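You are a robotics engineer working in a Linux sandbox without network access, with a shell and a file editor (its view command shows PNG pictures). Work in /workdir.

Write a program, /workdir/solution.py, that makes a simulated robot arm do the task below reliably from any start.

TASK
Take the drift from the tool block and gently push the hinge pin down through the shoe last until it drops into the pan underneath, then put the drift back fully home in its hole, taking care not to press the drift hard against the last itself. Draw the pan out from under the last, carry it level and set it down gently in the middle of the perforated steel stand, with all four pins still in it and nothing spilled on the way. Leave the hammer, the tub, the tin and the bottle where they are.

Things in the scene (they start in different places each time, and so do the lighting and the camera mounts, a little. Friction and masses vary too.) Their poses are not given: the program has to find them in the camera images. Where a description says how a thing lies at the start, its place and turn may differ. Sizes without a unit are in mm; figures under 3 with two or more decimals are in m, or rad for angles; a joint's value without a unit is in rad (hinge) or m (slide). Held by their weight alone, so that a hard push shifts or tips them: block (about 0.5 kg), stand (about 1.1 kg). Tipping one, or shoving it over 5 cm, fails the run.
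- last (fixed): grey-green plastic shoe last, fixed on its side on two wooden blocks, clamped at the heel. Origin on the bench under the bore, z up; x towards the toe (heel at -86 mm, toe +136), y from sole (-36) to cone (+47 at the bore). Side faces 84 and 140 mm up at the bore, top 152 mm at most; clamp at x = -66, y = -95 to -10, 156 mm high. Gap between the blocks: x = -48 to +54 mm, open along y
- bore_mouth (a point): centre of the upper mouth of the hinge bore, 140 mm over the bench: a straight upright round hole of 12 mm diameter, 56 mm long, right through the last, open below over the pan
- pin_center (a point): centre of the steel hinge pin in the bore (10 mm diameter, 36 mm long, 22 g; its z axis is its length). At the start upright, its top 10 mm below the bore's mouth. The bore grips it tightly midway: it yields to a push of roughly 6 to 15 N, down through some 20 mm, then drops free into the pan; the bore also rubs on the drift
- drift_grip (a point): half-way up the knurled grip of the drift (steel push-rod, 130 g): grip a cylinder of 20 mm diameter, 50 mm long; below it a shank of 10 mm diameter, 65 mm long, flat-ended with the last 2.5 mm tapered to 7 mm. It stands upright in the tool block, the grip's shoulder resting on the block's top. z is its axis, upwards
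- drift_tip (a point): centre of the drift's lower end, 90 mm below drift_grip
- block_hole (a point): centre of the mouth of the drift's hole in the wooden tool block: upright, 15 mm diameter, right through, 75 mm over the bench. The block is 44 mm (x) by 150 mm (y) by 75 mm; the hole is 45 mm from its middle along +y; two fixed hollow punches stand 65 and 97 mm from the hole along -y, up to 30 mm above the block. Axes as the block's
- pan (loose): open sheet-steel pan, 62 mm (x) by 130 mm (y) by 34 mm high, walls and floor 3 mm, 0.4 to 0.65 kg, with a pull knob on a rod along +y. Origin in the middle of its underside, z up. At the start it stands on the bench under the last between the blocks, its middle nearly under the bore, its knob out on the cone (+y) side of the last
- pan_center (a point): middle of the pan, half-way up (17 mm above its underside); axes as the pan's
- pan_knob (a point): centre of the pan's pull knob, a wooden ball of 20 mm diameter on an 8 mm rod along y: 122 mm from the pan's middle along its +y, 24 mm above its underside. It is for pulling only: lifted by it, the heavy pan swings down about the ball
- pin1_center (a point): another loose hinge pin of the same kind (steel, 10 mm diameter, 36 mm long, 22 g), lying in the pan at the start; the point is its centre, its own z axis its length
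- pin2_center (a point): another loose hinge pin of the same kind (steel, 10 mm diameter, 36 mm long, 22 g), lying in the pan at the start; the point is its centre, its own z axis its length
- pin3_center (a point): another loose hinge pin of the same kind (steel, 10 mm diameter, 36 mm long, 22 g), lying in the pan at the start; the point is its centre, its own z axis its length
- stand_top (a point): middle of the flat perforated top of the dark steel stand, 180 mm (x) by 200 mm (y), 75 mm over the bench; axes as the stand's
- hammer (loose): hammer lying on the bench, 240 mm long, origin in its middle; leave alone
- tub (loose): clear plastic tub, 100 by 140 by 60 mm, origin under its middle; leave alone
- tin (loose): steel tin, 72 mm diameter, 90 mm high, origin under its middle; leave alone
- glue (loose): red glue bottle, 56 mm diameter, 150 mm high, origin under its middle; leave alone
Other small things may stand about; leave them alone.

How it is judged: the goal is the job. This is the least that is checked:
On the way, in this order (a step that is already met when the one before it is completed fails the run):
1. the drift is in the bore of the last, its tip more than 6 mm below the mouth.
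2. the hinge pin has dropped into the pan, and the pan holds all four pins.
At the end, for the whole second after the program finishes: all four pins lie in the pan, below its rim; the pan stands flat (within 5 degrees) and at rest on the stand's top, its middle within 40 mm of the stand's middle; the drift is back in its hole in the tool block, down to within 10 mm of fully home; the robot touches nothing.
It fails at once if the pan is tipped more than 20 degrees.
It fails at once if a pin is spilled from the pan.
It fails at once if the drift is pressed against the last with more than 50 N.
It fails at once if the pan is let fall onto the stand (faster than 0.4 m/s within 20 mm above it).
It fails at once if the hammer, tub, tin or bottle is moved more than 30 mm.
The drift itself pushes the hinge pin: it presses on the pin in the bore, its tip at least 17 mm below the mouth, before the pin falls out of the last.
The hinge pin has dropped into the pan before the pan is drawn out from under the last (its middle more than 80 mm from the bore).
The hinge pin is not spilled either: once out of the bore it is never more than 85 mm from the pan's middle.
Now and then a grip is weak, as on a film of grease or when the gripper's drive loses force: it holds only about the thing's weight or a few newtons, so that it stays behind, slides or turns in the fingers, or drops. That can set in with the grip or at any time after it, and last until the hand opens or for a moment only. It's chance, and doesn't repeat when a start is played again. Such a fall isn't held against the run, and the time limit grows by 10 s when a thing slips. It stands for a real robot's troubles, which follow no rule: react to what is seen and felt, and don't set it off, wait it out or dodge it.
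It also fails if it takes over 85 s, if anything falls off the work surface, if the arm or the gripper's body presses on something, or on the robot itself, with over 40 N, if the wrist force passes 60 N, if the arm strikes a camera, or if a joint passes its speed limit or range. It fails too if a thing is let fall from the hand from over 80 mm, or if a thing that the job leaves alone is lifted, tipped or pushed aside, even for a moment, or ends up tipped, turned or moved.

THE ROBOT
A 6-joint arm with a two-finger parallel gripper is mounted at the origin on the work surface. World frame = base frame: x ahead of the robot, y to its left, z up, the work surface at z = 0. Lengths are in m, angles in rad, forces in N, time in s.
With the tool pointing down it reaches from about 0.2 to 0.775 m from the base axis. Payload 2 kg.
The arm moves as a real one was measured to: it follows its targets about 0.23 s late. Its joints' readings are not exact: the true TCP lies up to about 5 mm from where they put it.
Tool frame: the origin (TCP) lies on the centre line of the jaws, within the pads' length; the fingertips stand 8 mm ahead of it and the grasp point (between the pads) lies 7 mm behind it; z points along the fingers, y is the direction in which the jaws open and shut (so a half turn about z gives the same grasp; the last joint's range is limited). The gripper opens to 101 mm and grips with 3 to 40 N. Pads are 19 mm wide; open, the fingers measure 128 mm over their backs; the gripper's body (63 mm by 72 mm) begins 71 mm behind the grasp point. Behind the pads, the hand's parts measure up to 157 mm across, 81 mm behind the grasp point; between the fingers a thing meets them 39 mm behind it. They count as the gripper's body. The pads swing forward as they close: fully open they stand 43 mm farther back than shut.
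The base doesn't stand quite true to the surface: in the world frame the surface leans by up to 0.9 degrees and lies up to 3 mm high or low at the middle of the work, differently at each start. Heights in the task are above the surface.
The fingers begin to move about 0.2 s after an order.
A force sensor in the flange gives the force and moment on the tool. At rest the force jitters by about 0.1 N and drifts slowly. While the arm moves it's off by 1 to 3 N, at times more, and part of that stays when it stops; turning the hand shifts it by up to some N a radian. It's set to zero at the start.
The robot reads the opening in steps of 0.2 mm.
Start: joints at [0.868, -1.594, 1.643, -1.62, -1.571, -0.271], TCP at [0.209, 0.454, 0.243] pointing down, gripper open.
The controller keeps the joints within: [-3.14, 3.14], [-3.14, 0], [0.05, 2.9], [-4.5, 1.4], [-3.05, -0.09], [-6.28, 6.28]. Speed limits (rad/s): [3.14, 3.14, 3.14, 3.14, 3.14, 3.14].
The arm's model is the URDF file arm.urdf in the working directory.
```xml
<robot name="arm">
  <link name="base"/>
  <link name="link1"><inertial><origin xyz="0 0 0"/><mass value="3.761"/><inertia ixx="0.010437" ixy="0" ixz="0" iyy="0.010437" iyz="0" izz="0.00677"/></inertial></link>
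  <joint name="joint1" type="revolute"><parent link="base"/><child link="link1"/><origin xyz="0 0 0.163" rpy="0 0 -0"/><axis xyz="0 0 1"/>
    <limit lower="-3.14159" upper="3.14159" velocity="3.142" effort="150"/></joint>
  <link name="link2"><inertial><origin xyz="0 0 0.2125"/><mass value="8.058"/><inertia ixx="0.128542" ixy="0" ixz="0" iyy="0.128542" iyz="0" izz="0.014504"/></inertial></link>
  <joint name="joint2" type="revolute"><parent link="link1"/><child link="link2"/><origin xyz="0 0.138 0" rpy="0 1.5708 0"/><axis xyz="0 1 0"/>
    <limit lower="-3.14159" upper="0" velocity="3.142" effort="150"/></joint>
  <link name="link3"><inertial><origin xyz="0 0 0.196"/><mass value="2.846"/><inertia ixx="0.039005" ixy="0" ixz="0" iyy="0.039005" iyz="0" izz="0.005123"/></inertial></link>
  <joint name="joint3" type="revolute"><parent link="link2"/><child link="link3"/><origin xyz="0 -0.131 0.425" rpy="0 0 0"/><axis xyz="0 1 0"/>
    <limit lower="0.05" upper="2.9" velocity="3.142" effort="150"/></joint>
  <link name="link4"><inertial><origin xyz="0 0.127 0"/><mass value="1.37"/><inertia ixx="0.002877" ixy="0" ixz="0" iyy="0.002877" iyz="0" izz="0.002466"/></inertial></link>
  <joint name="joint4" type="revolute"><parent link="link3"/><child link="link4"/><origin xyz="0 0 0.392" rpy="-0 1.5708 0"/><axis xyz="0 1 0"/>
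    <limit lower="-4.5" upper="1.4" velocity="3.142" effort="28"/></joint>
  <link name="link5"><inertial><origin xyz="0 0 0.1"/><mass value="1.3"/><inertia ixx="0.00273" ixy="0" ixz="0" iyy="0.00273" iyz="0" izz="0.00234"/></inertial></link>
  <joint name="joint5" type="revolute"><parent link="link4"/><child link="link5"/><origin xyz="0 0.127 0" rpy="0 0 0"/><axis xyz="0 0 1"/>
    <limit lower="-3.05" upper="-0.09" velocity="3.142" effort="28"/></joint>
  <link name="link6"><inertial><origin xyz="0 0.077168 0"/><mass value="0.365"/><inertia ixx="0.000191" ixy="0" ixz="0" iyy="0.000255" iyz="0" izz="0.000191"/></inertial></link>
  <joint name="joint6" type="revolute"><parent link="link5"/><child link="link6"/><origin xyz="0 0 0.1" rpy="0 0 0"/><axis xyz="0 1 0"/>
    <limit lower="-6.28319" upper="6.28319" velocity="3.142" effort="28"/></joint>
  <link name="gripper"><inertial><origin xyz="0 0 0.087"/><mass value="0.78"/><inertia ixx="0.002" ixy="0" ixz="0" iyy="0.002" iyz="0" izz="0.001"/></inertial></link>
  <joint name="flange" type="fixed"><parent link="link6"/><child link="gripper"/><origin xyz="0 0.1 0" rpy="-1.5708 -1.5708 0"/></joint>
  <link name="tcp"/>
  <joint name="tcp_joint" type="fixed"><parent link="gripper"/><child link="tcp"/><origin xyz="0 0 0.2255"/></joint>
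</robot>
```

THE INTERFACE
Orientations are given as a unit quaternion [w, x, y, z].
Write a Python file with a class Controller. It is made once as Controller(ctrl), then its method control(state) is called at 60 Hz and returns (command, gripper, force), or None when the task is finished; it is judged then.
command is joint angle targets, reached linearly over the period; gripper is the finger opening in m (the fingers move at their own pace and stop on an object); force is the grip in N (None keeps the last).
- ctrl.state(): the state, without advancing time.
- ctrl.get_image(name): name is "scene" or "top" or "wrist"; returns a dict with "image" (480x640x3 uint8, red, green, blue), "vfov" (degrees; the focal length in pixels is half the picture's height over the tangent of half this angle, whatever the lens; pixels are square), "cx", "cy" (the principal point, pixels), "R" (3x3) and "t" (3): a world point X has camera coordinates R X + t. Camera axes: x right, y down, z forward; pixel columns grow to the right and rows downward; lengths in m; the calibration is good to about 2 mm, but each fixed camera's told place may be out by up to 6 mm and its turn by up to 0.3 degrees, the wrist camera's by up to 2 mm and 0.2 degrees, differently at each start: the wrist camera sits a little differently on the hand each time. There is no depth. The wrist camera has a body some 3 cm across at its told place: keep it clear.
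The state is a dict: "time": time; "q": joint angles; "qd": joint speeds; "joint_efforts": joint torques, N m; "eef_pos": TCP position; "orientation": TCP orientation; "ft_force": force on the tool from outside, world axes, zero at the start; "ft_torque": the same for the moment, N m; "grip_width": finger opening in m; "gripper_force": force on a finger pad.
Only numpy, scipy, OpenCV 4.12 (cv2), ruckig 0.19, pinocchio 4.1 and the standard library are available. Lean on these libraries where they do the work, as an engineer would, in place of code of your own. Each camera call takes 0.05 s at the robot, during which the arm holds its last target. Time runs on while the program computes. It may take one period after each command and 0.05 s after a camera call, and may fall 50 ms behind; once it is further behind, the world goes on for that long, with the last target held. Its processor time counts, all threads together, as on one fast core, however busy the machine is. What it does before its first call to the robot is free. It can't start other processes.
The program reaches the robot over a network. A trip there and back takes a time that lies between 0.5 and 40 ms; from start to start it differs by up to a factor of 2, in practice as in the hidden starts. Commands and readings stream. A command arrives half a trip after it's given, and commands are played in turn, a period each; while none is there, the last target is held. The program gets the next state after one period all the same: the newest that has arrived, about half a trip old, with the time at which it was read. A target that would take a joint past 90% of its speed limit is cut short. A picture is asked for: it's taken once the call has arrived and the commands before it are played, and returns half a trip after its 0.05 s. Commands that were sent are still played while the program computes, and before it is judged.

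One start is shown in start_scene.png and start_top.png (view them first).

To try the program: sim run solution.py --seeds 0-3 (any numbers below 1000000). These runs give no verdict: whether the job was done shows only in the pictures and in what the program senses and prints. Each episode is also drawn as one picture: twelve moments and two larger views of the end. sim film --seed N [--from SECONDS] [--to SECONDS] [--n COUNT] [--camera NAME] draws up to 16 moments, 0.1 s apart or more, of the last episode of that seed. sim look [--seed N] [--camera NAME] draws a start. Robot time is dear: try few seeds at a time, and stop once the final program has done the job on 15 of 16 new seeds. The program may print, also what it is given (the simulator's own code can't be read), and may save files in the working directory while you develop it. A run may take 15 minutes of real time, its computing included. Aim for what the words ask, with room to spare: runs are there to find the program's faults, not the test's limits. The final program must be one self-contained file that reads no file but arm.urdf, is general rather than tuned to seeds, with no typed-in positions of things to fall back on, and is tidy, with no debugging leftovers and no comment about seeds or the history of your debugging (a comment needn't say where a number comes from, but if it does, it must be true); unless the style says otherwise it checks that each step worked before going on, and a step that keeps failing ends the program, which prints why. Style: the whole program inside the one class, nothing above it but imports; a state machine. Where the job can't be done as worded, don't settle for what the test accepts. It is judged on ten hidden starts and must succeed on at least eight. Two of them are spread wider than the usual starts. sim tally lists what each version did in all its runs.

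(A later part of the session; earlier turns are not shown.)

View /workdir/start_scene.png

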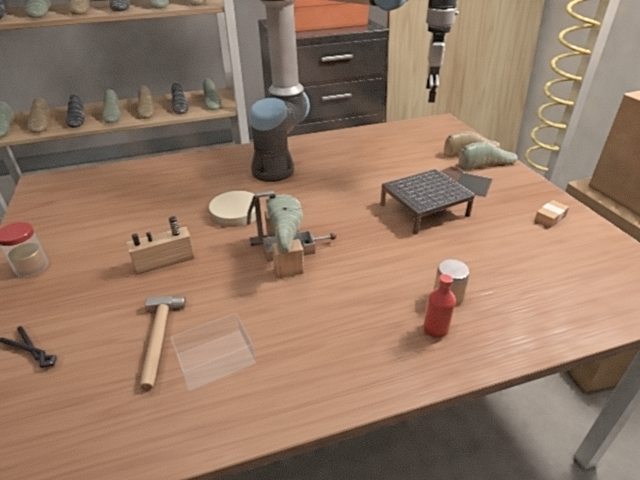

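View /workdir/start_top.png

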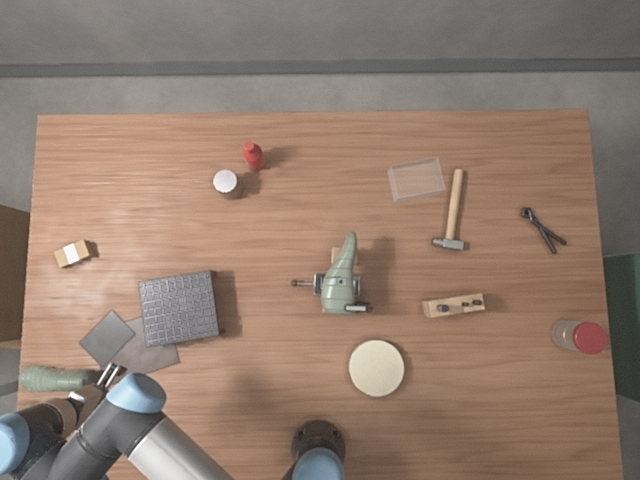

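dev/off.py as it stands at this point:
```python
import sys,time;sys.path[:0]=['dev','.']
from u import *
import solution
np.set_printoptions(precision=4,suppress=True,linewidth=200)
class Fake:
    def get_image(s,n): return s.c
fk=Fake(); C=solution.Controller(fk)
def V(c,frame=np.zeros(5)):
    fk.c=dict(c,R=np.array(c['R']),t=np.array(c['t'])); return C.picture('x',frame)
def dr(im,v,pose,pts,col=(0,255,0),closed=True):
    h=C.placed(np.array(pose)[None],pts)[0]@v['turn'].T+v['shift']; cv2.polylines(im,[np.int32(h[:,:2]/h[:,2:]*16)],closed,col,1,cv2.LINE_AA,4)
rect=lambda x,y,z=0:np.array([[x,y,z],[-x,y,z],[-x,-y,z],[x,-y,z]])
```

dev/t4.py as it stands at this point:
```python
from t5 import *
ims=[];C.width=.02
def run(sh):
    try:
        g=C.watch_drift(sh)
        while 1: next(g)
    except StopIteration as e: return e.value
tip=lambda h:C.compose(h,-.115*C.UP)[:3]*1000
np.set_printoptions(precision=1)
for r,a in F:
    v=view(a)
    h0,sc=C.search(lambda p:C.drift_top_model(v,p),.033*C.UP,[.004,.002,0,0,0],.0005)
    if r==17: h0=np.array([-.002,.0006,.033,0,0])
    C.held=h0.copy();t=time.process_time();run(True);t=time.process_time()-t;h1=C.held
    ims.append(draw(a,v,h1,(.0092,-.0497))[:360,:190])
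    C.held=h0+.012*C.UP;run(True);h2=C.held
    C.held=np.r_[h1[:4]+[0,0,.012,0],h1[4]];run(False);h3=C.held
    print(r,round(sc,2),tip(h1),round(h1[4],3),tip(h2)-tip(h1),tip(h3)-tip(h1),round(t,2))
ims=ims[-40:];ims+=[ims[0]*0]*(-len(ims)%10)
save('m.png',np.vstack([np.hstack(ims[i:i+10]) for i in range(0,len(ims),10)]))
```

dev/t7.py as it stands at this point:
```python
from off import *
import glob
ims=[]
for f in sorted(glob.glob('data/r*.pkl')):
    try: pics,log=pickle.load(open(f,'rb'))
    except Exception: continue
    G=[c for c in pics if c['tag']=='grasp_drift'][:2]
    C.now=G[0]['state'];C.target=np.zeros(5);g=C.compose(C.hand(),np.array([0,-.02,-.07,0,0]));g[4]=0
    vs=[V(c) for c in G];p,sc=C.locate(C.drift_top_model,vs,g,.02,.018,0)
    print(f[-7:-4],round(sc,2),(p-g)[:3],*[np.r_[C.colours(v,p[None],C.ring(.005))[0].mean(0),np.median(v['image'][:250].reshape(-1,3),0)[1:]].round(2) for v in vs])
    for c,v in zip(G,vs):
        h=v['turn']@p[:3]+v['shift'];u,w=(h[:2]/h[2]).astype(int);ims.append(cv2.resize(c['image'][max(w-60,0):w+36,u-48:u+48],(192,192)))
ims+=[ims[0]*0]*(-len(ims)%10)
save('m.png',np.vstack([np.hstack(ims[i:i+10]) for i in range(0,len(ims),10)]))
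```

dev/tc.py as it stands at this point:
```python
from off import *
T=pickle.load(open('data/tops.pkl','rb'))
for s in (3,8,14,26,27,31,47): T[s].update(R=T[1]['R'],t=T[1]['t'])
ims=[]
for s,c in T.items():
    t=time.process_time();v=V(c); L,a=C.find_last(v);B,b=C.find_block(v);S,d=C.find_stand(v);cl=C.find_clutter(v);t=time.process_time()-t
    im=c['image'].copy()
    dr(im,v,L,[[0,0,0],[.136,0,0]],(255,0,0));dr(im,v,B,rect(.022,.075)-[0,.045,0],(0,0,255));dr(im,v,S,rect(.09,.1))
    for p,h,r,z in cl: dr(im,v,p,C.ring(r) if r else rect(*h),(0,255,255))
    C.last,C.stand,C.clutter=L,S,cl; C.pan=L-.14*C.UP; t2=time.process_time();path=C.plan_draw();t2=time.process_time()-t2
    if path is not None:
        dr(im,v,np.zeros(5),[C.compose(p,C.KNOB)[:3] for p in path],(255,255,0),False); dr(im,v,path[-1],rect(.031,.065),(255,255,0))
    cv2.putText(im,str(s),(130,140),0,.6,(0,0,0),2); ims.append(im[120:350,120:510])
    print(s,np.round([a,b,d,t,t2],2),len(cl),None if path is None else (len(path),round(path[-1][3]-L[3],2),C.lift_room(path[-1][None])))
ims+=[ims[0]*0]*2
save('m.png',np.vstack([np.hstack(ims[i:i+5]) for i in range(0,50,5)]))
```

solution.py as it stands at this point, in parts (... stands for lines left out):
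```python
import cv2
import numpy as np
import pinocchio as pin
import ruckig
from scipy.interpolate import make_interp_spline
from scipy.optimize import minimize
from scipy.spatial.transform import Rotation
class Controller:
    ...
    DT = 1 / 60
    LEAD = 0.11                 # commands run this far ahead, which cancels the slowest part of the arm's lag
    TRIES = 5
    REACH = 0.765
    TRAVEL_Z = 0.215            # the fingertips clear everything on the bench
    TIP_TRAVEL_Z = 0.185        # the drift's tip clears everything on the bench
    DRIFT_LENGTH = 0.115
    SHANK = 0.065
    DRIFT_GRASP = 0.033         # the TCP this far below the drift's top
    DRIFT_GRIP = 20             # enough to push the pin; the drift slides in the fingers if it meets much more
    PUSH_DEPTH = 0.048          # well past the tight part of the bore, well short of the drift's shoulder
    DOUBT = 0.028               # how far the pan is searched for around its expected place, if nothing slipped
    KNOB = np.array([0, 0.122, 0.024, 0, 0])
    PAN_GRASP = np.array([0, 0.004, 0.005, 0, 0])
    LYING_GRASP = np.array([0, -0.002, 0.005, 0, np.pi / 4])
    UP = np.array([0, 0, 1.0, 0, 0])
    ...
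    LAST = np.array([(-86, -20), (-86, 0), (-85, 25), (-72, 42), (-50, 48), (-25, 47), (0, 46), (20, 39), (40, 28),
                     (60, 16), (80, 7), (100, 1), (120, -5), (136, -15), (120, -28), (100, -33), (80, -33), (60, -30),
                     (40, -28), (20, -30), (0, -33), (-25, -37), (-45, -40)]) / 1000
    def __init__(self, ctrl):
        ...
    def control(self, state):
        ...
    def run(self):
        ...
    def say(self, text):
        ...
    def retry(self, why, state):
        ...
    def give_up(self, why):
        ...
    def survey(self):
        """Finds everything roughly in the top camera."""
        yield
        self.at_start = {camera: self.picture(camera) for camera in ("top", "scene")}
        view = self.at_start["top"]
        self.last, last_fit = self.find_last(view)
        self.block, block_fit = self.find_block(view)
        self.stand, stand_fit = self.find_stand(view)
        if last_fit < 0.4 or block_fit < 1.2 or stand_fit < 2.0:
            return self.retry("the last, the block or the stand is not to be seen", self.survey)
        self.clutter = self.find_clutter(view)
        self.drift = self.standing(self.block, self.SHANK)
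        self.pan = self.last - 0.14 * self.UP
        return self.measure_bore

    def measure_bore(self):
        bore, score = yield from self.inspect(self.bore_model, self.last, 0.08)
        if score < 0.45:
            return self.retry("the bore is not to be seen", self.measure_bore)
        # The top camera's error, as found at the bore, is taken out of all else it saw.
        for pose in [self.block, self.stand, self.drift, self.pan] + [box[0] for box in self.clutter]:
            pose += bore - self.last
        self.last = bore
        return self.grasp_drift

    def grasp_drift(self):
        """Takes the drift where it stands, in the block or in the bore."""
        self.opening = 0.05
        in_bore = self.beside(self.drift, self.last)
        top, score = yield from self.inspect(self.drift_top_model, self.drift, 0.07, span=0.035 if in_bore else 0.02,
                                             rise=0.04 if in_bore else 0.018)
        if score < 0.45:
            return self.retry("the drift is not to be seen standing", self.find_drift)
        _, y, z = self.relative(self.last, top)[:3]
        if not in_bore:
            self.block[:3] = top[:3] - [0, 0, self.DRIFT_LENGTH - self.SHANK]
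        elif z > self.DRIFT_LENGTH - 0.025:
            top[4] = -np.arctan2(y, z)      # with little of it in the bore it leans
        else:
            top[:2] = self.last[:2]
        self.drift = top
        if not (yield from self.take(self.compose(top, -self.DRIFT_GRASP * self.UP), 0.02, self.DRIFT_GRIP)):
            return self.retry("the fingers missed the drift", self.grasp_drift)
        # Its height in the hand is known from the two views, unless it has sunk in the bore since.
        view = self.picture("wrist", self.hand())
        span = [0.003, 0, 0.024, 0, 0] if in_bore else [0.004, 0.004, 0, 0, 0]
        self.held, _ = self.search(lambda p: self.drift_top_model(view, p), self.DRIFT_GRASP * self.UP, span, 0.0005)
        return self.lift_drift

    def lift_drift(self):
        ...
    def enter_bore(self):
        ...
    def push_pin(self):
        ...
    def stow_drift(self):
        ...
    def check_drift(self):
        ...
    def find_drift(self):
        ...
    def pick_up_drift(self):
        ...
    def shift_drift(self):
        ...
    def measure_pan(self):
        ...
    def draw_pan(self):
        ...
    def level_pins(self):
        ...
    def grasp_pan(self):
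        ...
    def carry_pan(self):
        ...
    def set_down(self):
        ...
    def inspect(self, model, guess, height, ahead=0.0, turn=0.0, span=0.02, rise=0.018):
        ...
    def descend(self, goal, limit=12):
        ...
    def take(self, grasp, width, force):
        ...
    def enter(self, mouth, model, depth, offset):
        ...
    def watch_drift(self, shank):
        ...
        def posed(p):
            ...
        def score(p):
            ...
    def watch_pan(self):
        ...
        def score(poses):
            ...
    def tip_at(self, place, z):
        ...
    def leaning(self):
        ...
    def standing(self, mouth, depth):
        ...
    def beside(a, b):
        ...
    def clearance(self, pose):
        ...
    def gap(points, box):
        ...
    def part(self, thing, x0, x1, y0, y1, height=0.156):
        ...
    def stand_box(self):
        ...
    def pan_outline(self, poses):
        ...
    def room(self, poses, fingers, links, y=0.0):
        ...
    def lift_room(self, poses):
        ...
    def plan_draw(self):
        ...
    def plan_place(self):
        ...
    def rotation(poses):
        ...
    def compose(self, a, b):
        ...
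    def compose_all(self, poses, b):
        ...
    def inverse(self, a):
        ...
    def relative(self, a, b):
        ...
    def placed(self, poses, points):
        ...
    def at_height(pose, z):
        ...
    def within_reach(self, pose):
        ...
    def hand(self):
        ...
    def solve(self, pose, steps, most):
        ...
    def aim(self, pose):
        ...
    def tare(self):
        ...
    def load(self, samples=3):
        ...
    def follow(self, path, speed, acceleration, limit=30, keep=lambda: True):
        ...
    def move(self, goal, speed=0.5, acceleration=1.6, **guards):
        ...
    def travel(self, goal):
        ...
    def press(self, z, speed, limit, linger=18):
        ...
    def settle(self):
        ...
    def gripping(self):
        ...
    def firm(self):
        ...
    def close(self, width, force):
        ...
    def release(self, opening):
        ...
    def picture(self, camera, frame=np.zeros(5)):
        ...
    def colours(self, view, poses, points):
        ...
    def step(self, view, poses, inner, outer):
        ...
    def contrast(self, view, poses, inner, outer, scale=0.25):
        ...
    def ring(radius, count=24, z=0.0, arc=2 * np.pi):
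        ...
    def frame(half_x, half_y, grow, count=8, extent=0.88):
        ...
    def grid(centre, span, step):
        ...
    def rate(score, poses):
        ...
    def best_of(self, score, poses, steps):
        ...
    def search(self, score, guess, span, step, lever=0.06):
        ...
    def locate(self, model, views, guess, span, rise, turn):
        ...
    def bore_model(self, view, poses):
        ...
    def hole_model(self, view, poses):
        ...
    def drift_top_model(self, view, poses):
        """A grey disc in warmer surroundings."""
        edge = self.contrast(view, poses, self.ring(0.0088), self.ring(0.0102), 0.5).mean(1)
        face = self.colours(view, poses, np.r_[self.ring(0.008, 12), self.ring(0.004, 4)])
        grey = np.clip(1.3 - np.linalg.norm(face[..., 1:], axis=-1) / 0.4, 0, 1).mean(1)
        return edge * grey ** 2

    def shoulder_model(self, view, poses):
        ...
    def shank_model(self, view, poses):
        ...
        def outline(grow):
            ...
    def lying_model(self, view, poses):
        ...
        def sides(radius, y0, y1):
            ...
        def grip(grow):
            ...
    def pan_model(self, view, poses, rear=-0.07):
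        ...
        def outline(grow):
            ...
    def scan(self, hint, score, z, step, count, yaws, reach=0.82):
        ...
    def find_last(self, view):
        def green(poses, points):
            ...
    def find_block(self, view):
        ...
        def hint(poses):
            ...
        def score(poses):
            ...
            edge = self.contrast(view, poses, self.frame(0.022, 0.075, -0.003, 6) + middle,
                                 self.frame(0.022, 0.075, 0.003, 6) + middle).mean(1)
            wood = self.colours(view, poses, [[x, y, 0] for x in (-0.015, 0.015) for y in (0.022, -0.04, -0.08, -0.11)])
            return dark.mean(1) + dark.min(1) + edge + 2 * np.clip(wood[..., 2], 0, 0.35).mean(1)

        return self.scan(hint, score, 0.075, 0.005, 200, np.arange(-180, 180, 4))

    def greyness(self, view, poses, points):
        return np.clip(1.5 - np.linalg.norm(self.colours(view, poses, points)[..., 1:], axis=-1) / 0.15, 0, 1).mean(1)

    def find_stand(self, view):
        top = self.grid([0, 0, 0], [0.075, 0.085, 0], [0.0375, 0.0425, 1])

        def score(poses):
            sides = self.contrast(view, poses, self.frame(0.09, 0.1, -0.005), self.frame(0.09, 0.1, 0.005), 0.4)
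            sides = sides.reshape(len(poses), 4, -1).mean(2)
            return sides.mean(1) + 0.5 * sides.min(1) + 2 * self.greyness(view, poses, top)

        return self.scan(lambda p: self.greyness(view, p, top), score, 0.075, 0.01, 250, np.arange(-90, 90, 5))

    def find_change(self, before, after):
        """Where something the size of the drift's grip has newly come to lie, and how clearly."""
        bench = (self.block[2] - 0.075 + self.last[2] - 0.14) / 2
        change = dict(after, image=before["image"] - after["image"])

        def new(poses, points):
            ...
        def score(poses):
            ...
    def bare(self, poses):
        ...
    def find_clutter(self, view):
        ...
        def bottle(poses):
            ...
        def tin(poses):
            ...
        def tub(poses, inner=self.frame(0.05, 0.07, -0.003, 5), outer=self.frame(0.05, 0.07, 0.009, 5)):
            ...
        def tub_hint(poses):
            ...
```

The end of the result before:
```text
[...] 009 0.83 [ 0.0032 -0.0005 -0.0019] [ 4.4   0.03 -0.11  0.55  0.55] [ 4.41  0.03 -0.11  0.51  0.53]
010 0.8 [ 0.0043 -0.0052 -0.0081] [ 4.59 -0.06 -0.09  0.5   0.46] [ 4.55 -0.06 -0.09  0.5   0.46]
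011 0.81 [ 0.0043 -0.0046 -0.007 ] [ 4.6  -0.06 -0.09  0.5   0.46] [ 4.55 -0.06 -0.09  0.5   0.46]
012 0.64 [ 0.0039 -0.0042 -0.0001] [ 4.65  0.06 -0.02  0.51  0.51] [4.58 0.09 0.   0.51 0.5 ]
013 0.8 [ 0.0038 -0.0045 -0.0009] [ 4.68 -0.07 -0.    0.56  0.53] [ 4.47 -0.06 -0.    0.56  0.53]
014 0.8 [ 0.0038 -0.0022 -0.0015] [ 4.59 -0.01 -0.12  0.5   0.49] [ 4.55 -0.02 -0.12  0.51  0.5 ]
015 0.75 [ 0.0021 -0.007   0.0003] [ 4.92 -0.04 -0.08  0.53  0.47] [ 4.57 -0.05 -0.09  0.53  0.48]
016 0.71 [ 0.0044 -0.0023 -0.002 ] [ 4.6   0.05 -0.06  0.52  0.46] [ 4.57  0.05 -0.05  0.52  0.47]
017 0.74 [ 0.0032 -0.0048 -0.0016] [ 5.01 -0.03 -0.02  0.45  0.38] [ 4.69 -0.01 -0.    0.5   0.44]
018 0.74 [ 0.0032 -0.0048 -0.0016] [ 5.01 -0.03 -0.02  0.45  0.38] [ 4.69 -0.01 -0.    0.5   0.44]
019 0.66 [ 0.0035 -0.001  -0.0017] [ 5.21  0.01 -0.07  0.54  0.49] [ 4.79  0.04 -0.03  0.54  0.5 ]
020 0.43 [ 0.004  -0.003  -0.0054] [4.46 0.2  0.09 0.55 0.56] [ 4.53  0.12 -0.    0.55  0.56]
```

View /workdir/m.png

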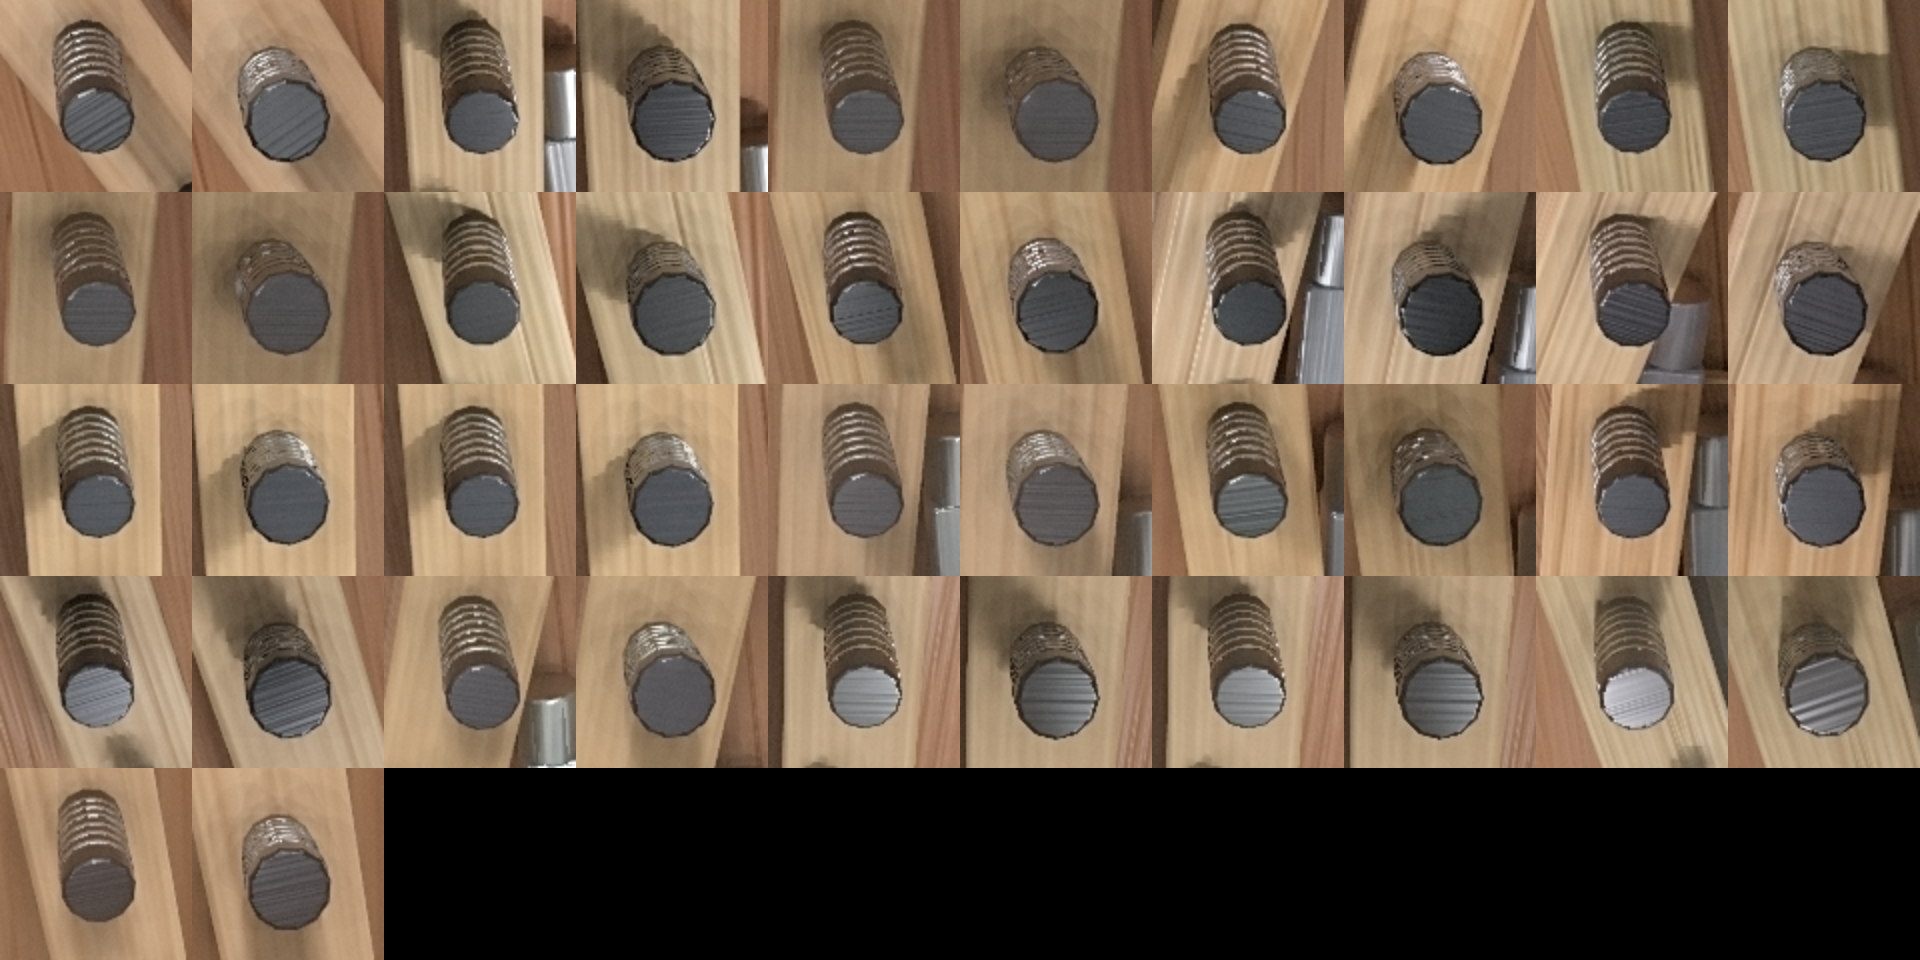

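```bash
cd /workdir; python3 - <<'E'
s=open('solution.py').read()
def rep(a,b):
    global s
    assert s.count(a)==1,(s.count(a),a)
    s=s.replace(a,b)
rep('''        """A grey disc in warmer surroundings."""''','''        """A disc far less coloured than the wood around it."""''')
rep("np.clip(1.3 - np.linalg.norm(face[..., 1:], axis=-1) / 0.4, 0, 1)","np.clip((0.65 - np.linalg.norm(face[..., 1:], axis=-1)) / 0.4, 0, 1)")
open('solution.py','w').write(s)
E
cat > dev/t8.py <<'E'
from off import *
import glob
np.set_printoptions(precision=2)
def cast(c,a,b,g=1):
    im=np.clip(g*c['image']*np.exp([a/2,0,-b/2]),0,255).astype(np.uint8); return dict(c,image=im)
casts=[(0,0),(.1,.1),(-.1,-.1),(.1,-.1),(-.1,.1),(0,0,.6)]
R=[];N=[];B=[];P=[]
for f in sorted(glob.glob('data/r*.pkl')):
    try: pics,log=pickle.load(open(f,'rb'))
    except Exception: continue
    def at(c,y,z):
        C.now=c['state'];C.target=np.zeros(5);g=C.compose(C.hand(),np.array([0,-y,-z,0,0]));g[4]=0;return g
    G=[c for c in pics if c['tag']=='grasp_drift'][:2];g=at(G[0],.02,.07)
    o=[C.locate(C.drift_top_model,[V(cast(c,*k)) for c in G],g,.02,.018,0) for k in casts];R.append([[x[1],1000*np.linalg.norm(x[0]-o[0][0])] for x in o])
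    N.append([C.locate(C.drift_top_model,[V(c) for c in G],C.compose(g,np.array(d)),.02,.018,0)[1] for d in ([0,-.045,0,0,0],[.045,0,0,0,0],[-.045,0,0,0,0])])
    G=[c for c in pics if c['tag']=='measure_bore'][:2];g=at(G[0],.02,.08)
    o=[C.locate(C.bore_model,[V(cast(c,*k)) for c in G],g,.02,.018,0) for k in casts];B.append([[x[1],1000*np.linalg.norm(x[0]-o[0][0])] for x in o])
    N[-1].append(C.locate(C.drift_top_model,[V(c) for c in G],g+.086*C.UP*0+[0,0,.03,0,0],.035,.04,0)[1])
    N[-1].append(C.locate(C.bore_model,[V(c) for c in G],g+[.04,0,0,0,0],.02,.018,0)[1])
R=np.array(R);B=np.array(B);print('drift min',R[...,0].min(0),'err',R[...,1].max(0),'\nneg',np.sort(N,0)[-3:].T,'\nbore',B[...,0].min(0),B[...,1].max(0))
T=pickle.load(open('data/tops.pkl','rb'))
for s in (3,8,14,26,27,31,47): T[s].update(R=T[1]['R'],t=T[1]['t'])
out=[]
for s,c in T.items():
    o=[[f(V(cast(c,*k))) for k in casts] for f in (C.find_last,C.find_block,C.find_stand)]
    out.append([[[x[1],1000*np.linalg.norm((x[0]-r[0][0])[:2])] for x in r] for r in o])
out=np.array(out);print(out[...,0].min(0),'\n',out[...,1].max(0),'\n',(out[...,1]>12).sum(0))
E
export OMP_NUM_THREADS=1 OPENBLAS_NUM_THREADS=1; python3 dev/t8.py; python3 dev/t4.py | awk '{print $1,$2,$3,$4,$5,$6,$7}' | head -33 | column -c 200
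```

```text
drift min [0.64 0.46 0.68 0.57 0.63 0.63] err [0.   3.96 3.48 1.94 1.08 0.65] 
neg [[0.13 0.35 0.44]
 [0.34 0.37 0.4 ]
 [0.17 0.19 0.2 ]
 [0.47 0.48 0.48]
 [0.34 0.36 0.41]] 
bore [0.65 0.65 0.65 0.65 0.65 0.63] [0.   0.31 0.38 0.31 0.34 0.32]
[[0.83 0.46 0.68 0.31 0.36 0.83]
 [1.7  1.81 1.51 1.51 1.81 1.66]
 [2.68 1.52 1.87 1.42 1.81 2.71]] 
 [[   0.     12.08   10.09 1035.5  1030.11    3.23]
 [   0.      3.76    0.65    0.65    3.24    1.17]
 [   0.    682.8   814.71  615.13    4.32    0.94]] 
 [[ 0  1  0 22 13  0]
 [ 0  0  0  0  0  0]
 [ 0  8 21  2  0  0]]
bash: column: command not found
```

```bash
cd /workdir; cat > dev/t9.py <<'E'
from off import *
np.set_printoptions(precision=3)
T=pickle.load(open('data/tops.pkl','rb'))
for s in (3,8,14,26,27,31,47): T[s].update(R=T[1]['R'],t=T[1]['t'])
D=[]
for s,c in T.items():
    v=V(c);L=C.find_last(v)[0];S=C.find_stand(v)[0];z=np.zeros((1,5))
    b=C.colours(v,z,C.grid([.55,0,0],[.3,.6,0],[.02,.02,1]))[0,:,1:]
    D.append(np.r_[np.median(b,0),np.percentile(b,80,0),np.median(C.colours(v,L[None],C.ring(.022))[0,:,1:],0),np.median(C.colours(v,S[None],C.ring(.05))[0,:,1:],0),np.median(v['image'][:90,:,1:].reshape(-1,2),0)])
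D=np.array(D);print(D.mean(0),D.std(0),D.min(0),D.max(0),sep='\n');print(np.corrcoef(D.T)[4:8])
E
python3 dev/t9.py
```

```text
[ 0.438  0.343  0.465  0.365 -0.119  0.173  0.006 -0.015  0.022  0.062]
[0.033 0.031 0.035 0.031 0.02  0.01  0.031 0.017 0.026 0.023]
[ 0.37   0.289  0.401  0.313 -0.153  0.144 -0.038 -0.049 -0.03   0.001]
[ 0.514  0.414  0.548  0.438 -0.063  0.197  0.09   0.024  0.072  0.107]
[[ 0.382 -0.118  0.395 -0.109  1.    -0.13   0.747  0.376  0.258 -0.058]
 [ 0.118  0.293  0.119  0.294 -0.13   1.    -0.025  0.344  0.078  0.363]
 [ 0.245  0.036  0.239  0.018  0.747 -0.025  1.     0.539  0.222 -0.034]
 [ 0.16   0.039  0.164  0.035  0.376  0.344  0.539  1.    -0.047  0.333]]
```

```bash
cd /workdir; python3 - <<'E'
s=open('solution.py').read()
def rep(a,b):
    global s
    assert s.count(a)==1,(s.count(a),a)
    s=s.replace(a,b)
rep("np.clip(1.5 - np.linalg.norm(self.colours(view, poses, points)[..., 1:], axis=-1) / 0.15, 0, 1).mean(1)","np.clip((0.32 - np.linalg.norm(self.colours(view, poses, points)[..., 1:], axis=-1)) / 0.2, 0, 1).mean(1)")
rep("    def greyness(self, view, poses, points):\n        return np.clip((0.32 - np.linalg.norm(self.colours(view, poses, points)[..., 1:], axis=-1)) / 0.2, 0, 1).mean(1)","    def greyness(self, view, poses, points):\n        chroma = np.linalg.norm(self.colours(view, poses, points)[..., 1:], axis=-1)\n        return np.clip((0.32 - chroma) / 0.2, 0, 1).mean(1)")
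rep('''        if score < 0.45:
            return self.retry("the drift is not to be seen standing"''','''        if score < (0.5 if self.searched else 0.35):
            return self.retry("the drift is not to be seen standing"''')
rep('''        if score < 0.45:
            return self.retry("the drift is not in its hole"''','''        if score < (0.5 if self.searched else 0.35):
            return self.retry("the drift is not in its hole"''')
rep('''        if score < 0.45:
            return self.retry("the bore is not''','''        if score < 0.42:
            return self.retry("the bore is not''')
rep("np.arange(-90, 90, 5))\n","np.arange(-90, 90, 5))\n")
rep("score, 0.075, 0.01, 250,","score, 0.075, 0.01, 350,")
open('solution.py','w').write(s)
E
export OMP_NUM_THREADS=1 OPENBLAS_NUM_THREADS=1; sed -i 's/casts=.*/casts=[(0,0),(.07,.07),(-.07,-.07),(.07,-.05),(-.07,.05),(0,0,.6)]/' dev/t8.py; python3 dev/t8.py | tail -9 & python3 dev/t6.py | grep -A2 margins & python3 dev/t4.py | cut -c1-40 | head -32 | paste - - ; python3 dev/tc.py >/dev/null; wait
```

View /workdir/m.png

```text
1 0.9 [ -0.3   0.  -81.9] 0.004 [-0.   0	1 0.87 [ -0.4  -0.7 -81.9] -0.005 [-0.4 
2 0.89 [ -1.4  -0.8 -81.9] -0.006 [ 0.1 	2 0.82 [ -1.5  -0.9 -81.9] -0.007 [ 0.1 
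3 0.87 [  0.2  -0.2 -81.9] -0.006 [ 0.2 	3 0.86 [ -0.    0.5 -81.9] 0.002 [ 0.1 -
4 0.86 [  0.6  -0.  -81.9] -0.001 [ 0.2 	4 0.85 [  0.6   0.4 -81.9] 0.006 [ 0.1 -
5 0.8 [ -1.9   1.1 -81.9] -0.028 [ 0.3 -	5 0.89 [ -1.4  -0.6 -81.9] -0.004 [ 0.1 
5 0.8 [ -1.4  -0.9 -81.9] -0.005 [ 0.1 -	6 0.87 [ -0.4  -0.3 -81.9] 0.002 [ 0.1 -
6 0.89 [ -0.8   0.  -81.9] 0.006 [ 0.1 -	7 0.88 [  0.8   1.2 -81.9] 0.011 [ 0.1 -
7 0.86 [  0.8   1.2 -81.9] 0.013 [ 0.  -	8 0.87 [ -0.5   0.2 -81.9] -0.012 [ 0.2 
8 0.86 [ -0.7   1.5 -81.9] 0.012 [ 0.2 -	9 0.87 [  0.4  -0.3 -81.9] -0.001 [ 0.1 
9 0.86 [  0.2   1.  -81.9] 0.004 [ 0.2 -	10 0.89 [ -0.5   0.7 -81.9] 0.005 [ 0.2 
11 0.91 [ -0.4   0.7 -81.9] 0.007 [ 0.1 	12 0.81 [  0.7  -0.8 -81.9] -0.002 [ 0. 
12 0.74 [  0.7  -1.2 -81.9] -0.004 [ 0.1	13 0.9 [ -1.2   0.3 -81.9] 0.005 [ 0.  0
13 0.87 [ -1.3   0.  -81.9] 0.004 [ 0.  	14 0.81 [  0.9  -0.8 -81.9] -0.007 [ 0.1
14 0.8 [  0.8  -0.3 -81.9] -0.005 [ 0.1 	15 0.85 [ -0.1  -0.8 -81.9] -0.012 [ 0.1
15 0.83 [ -0.4   0.  -81.9] -0.0 [ 0.3 -	16 0.78 [  1.3   0.  -81.9] 0.003 [ 0.1 
16 0.77 [  1.3  -2.  -81.9] -0.007 [-0.1	17 0.81 [ -1.8   1.3 -81.9] 0.007 [ 0.1 
margins [[0.2833 0.3024 0.3081 0.3245]
 [0.2218 0.2232 0.2466 0.2581]
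 [0.3232 0.3232 0.334  0.3471]]
[[0.83 0.56 0.71 0.53 0.57 0.83]
 [1.7  1.8  1.57 1.6  1.79 1.66]
 [2.79 2.48 2.75 2.69 2.79 2.77]] 
 [[  0.     4.48   7.35 854.28  13.01   3.23]
 [  0.     3.83   0.71   3.7    1.19   1.17]
 [  0.     1.21   2.76   1.22   0.66   0.94]] 
 [[0 0 0 3 1 0]
 [0 0 0 0 0 0]
 [0 0 0 0 0 0]]
```

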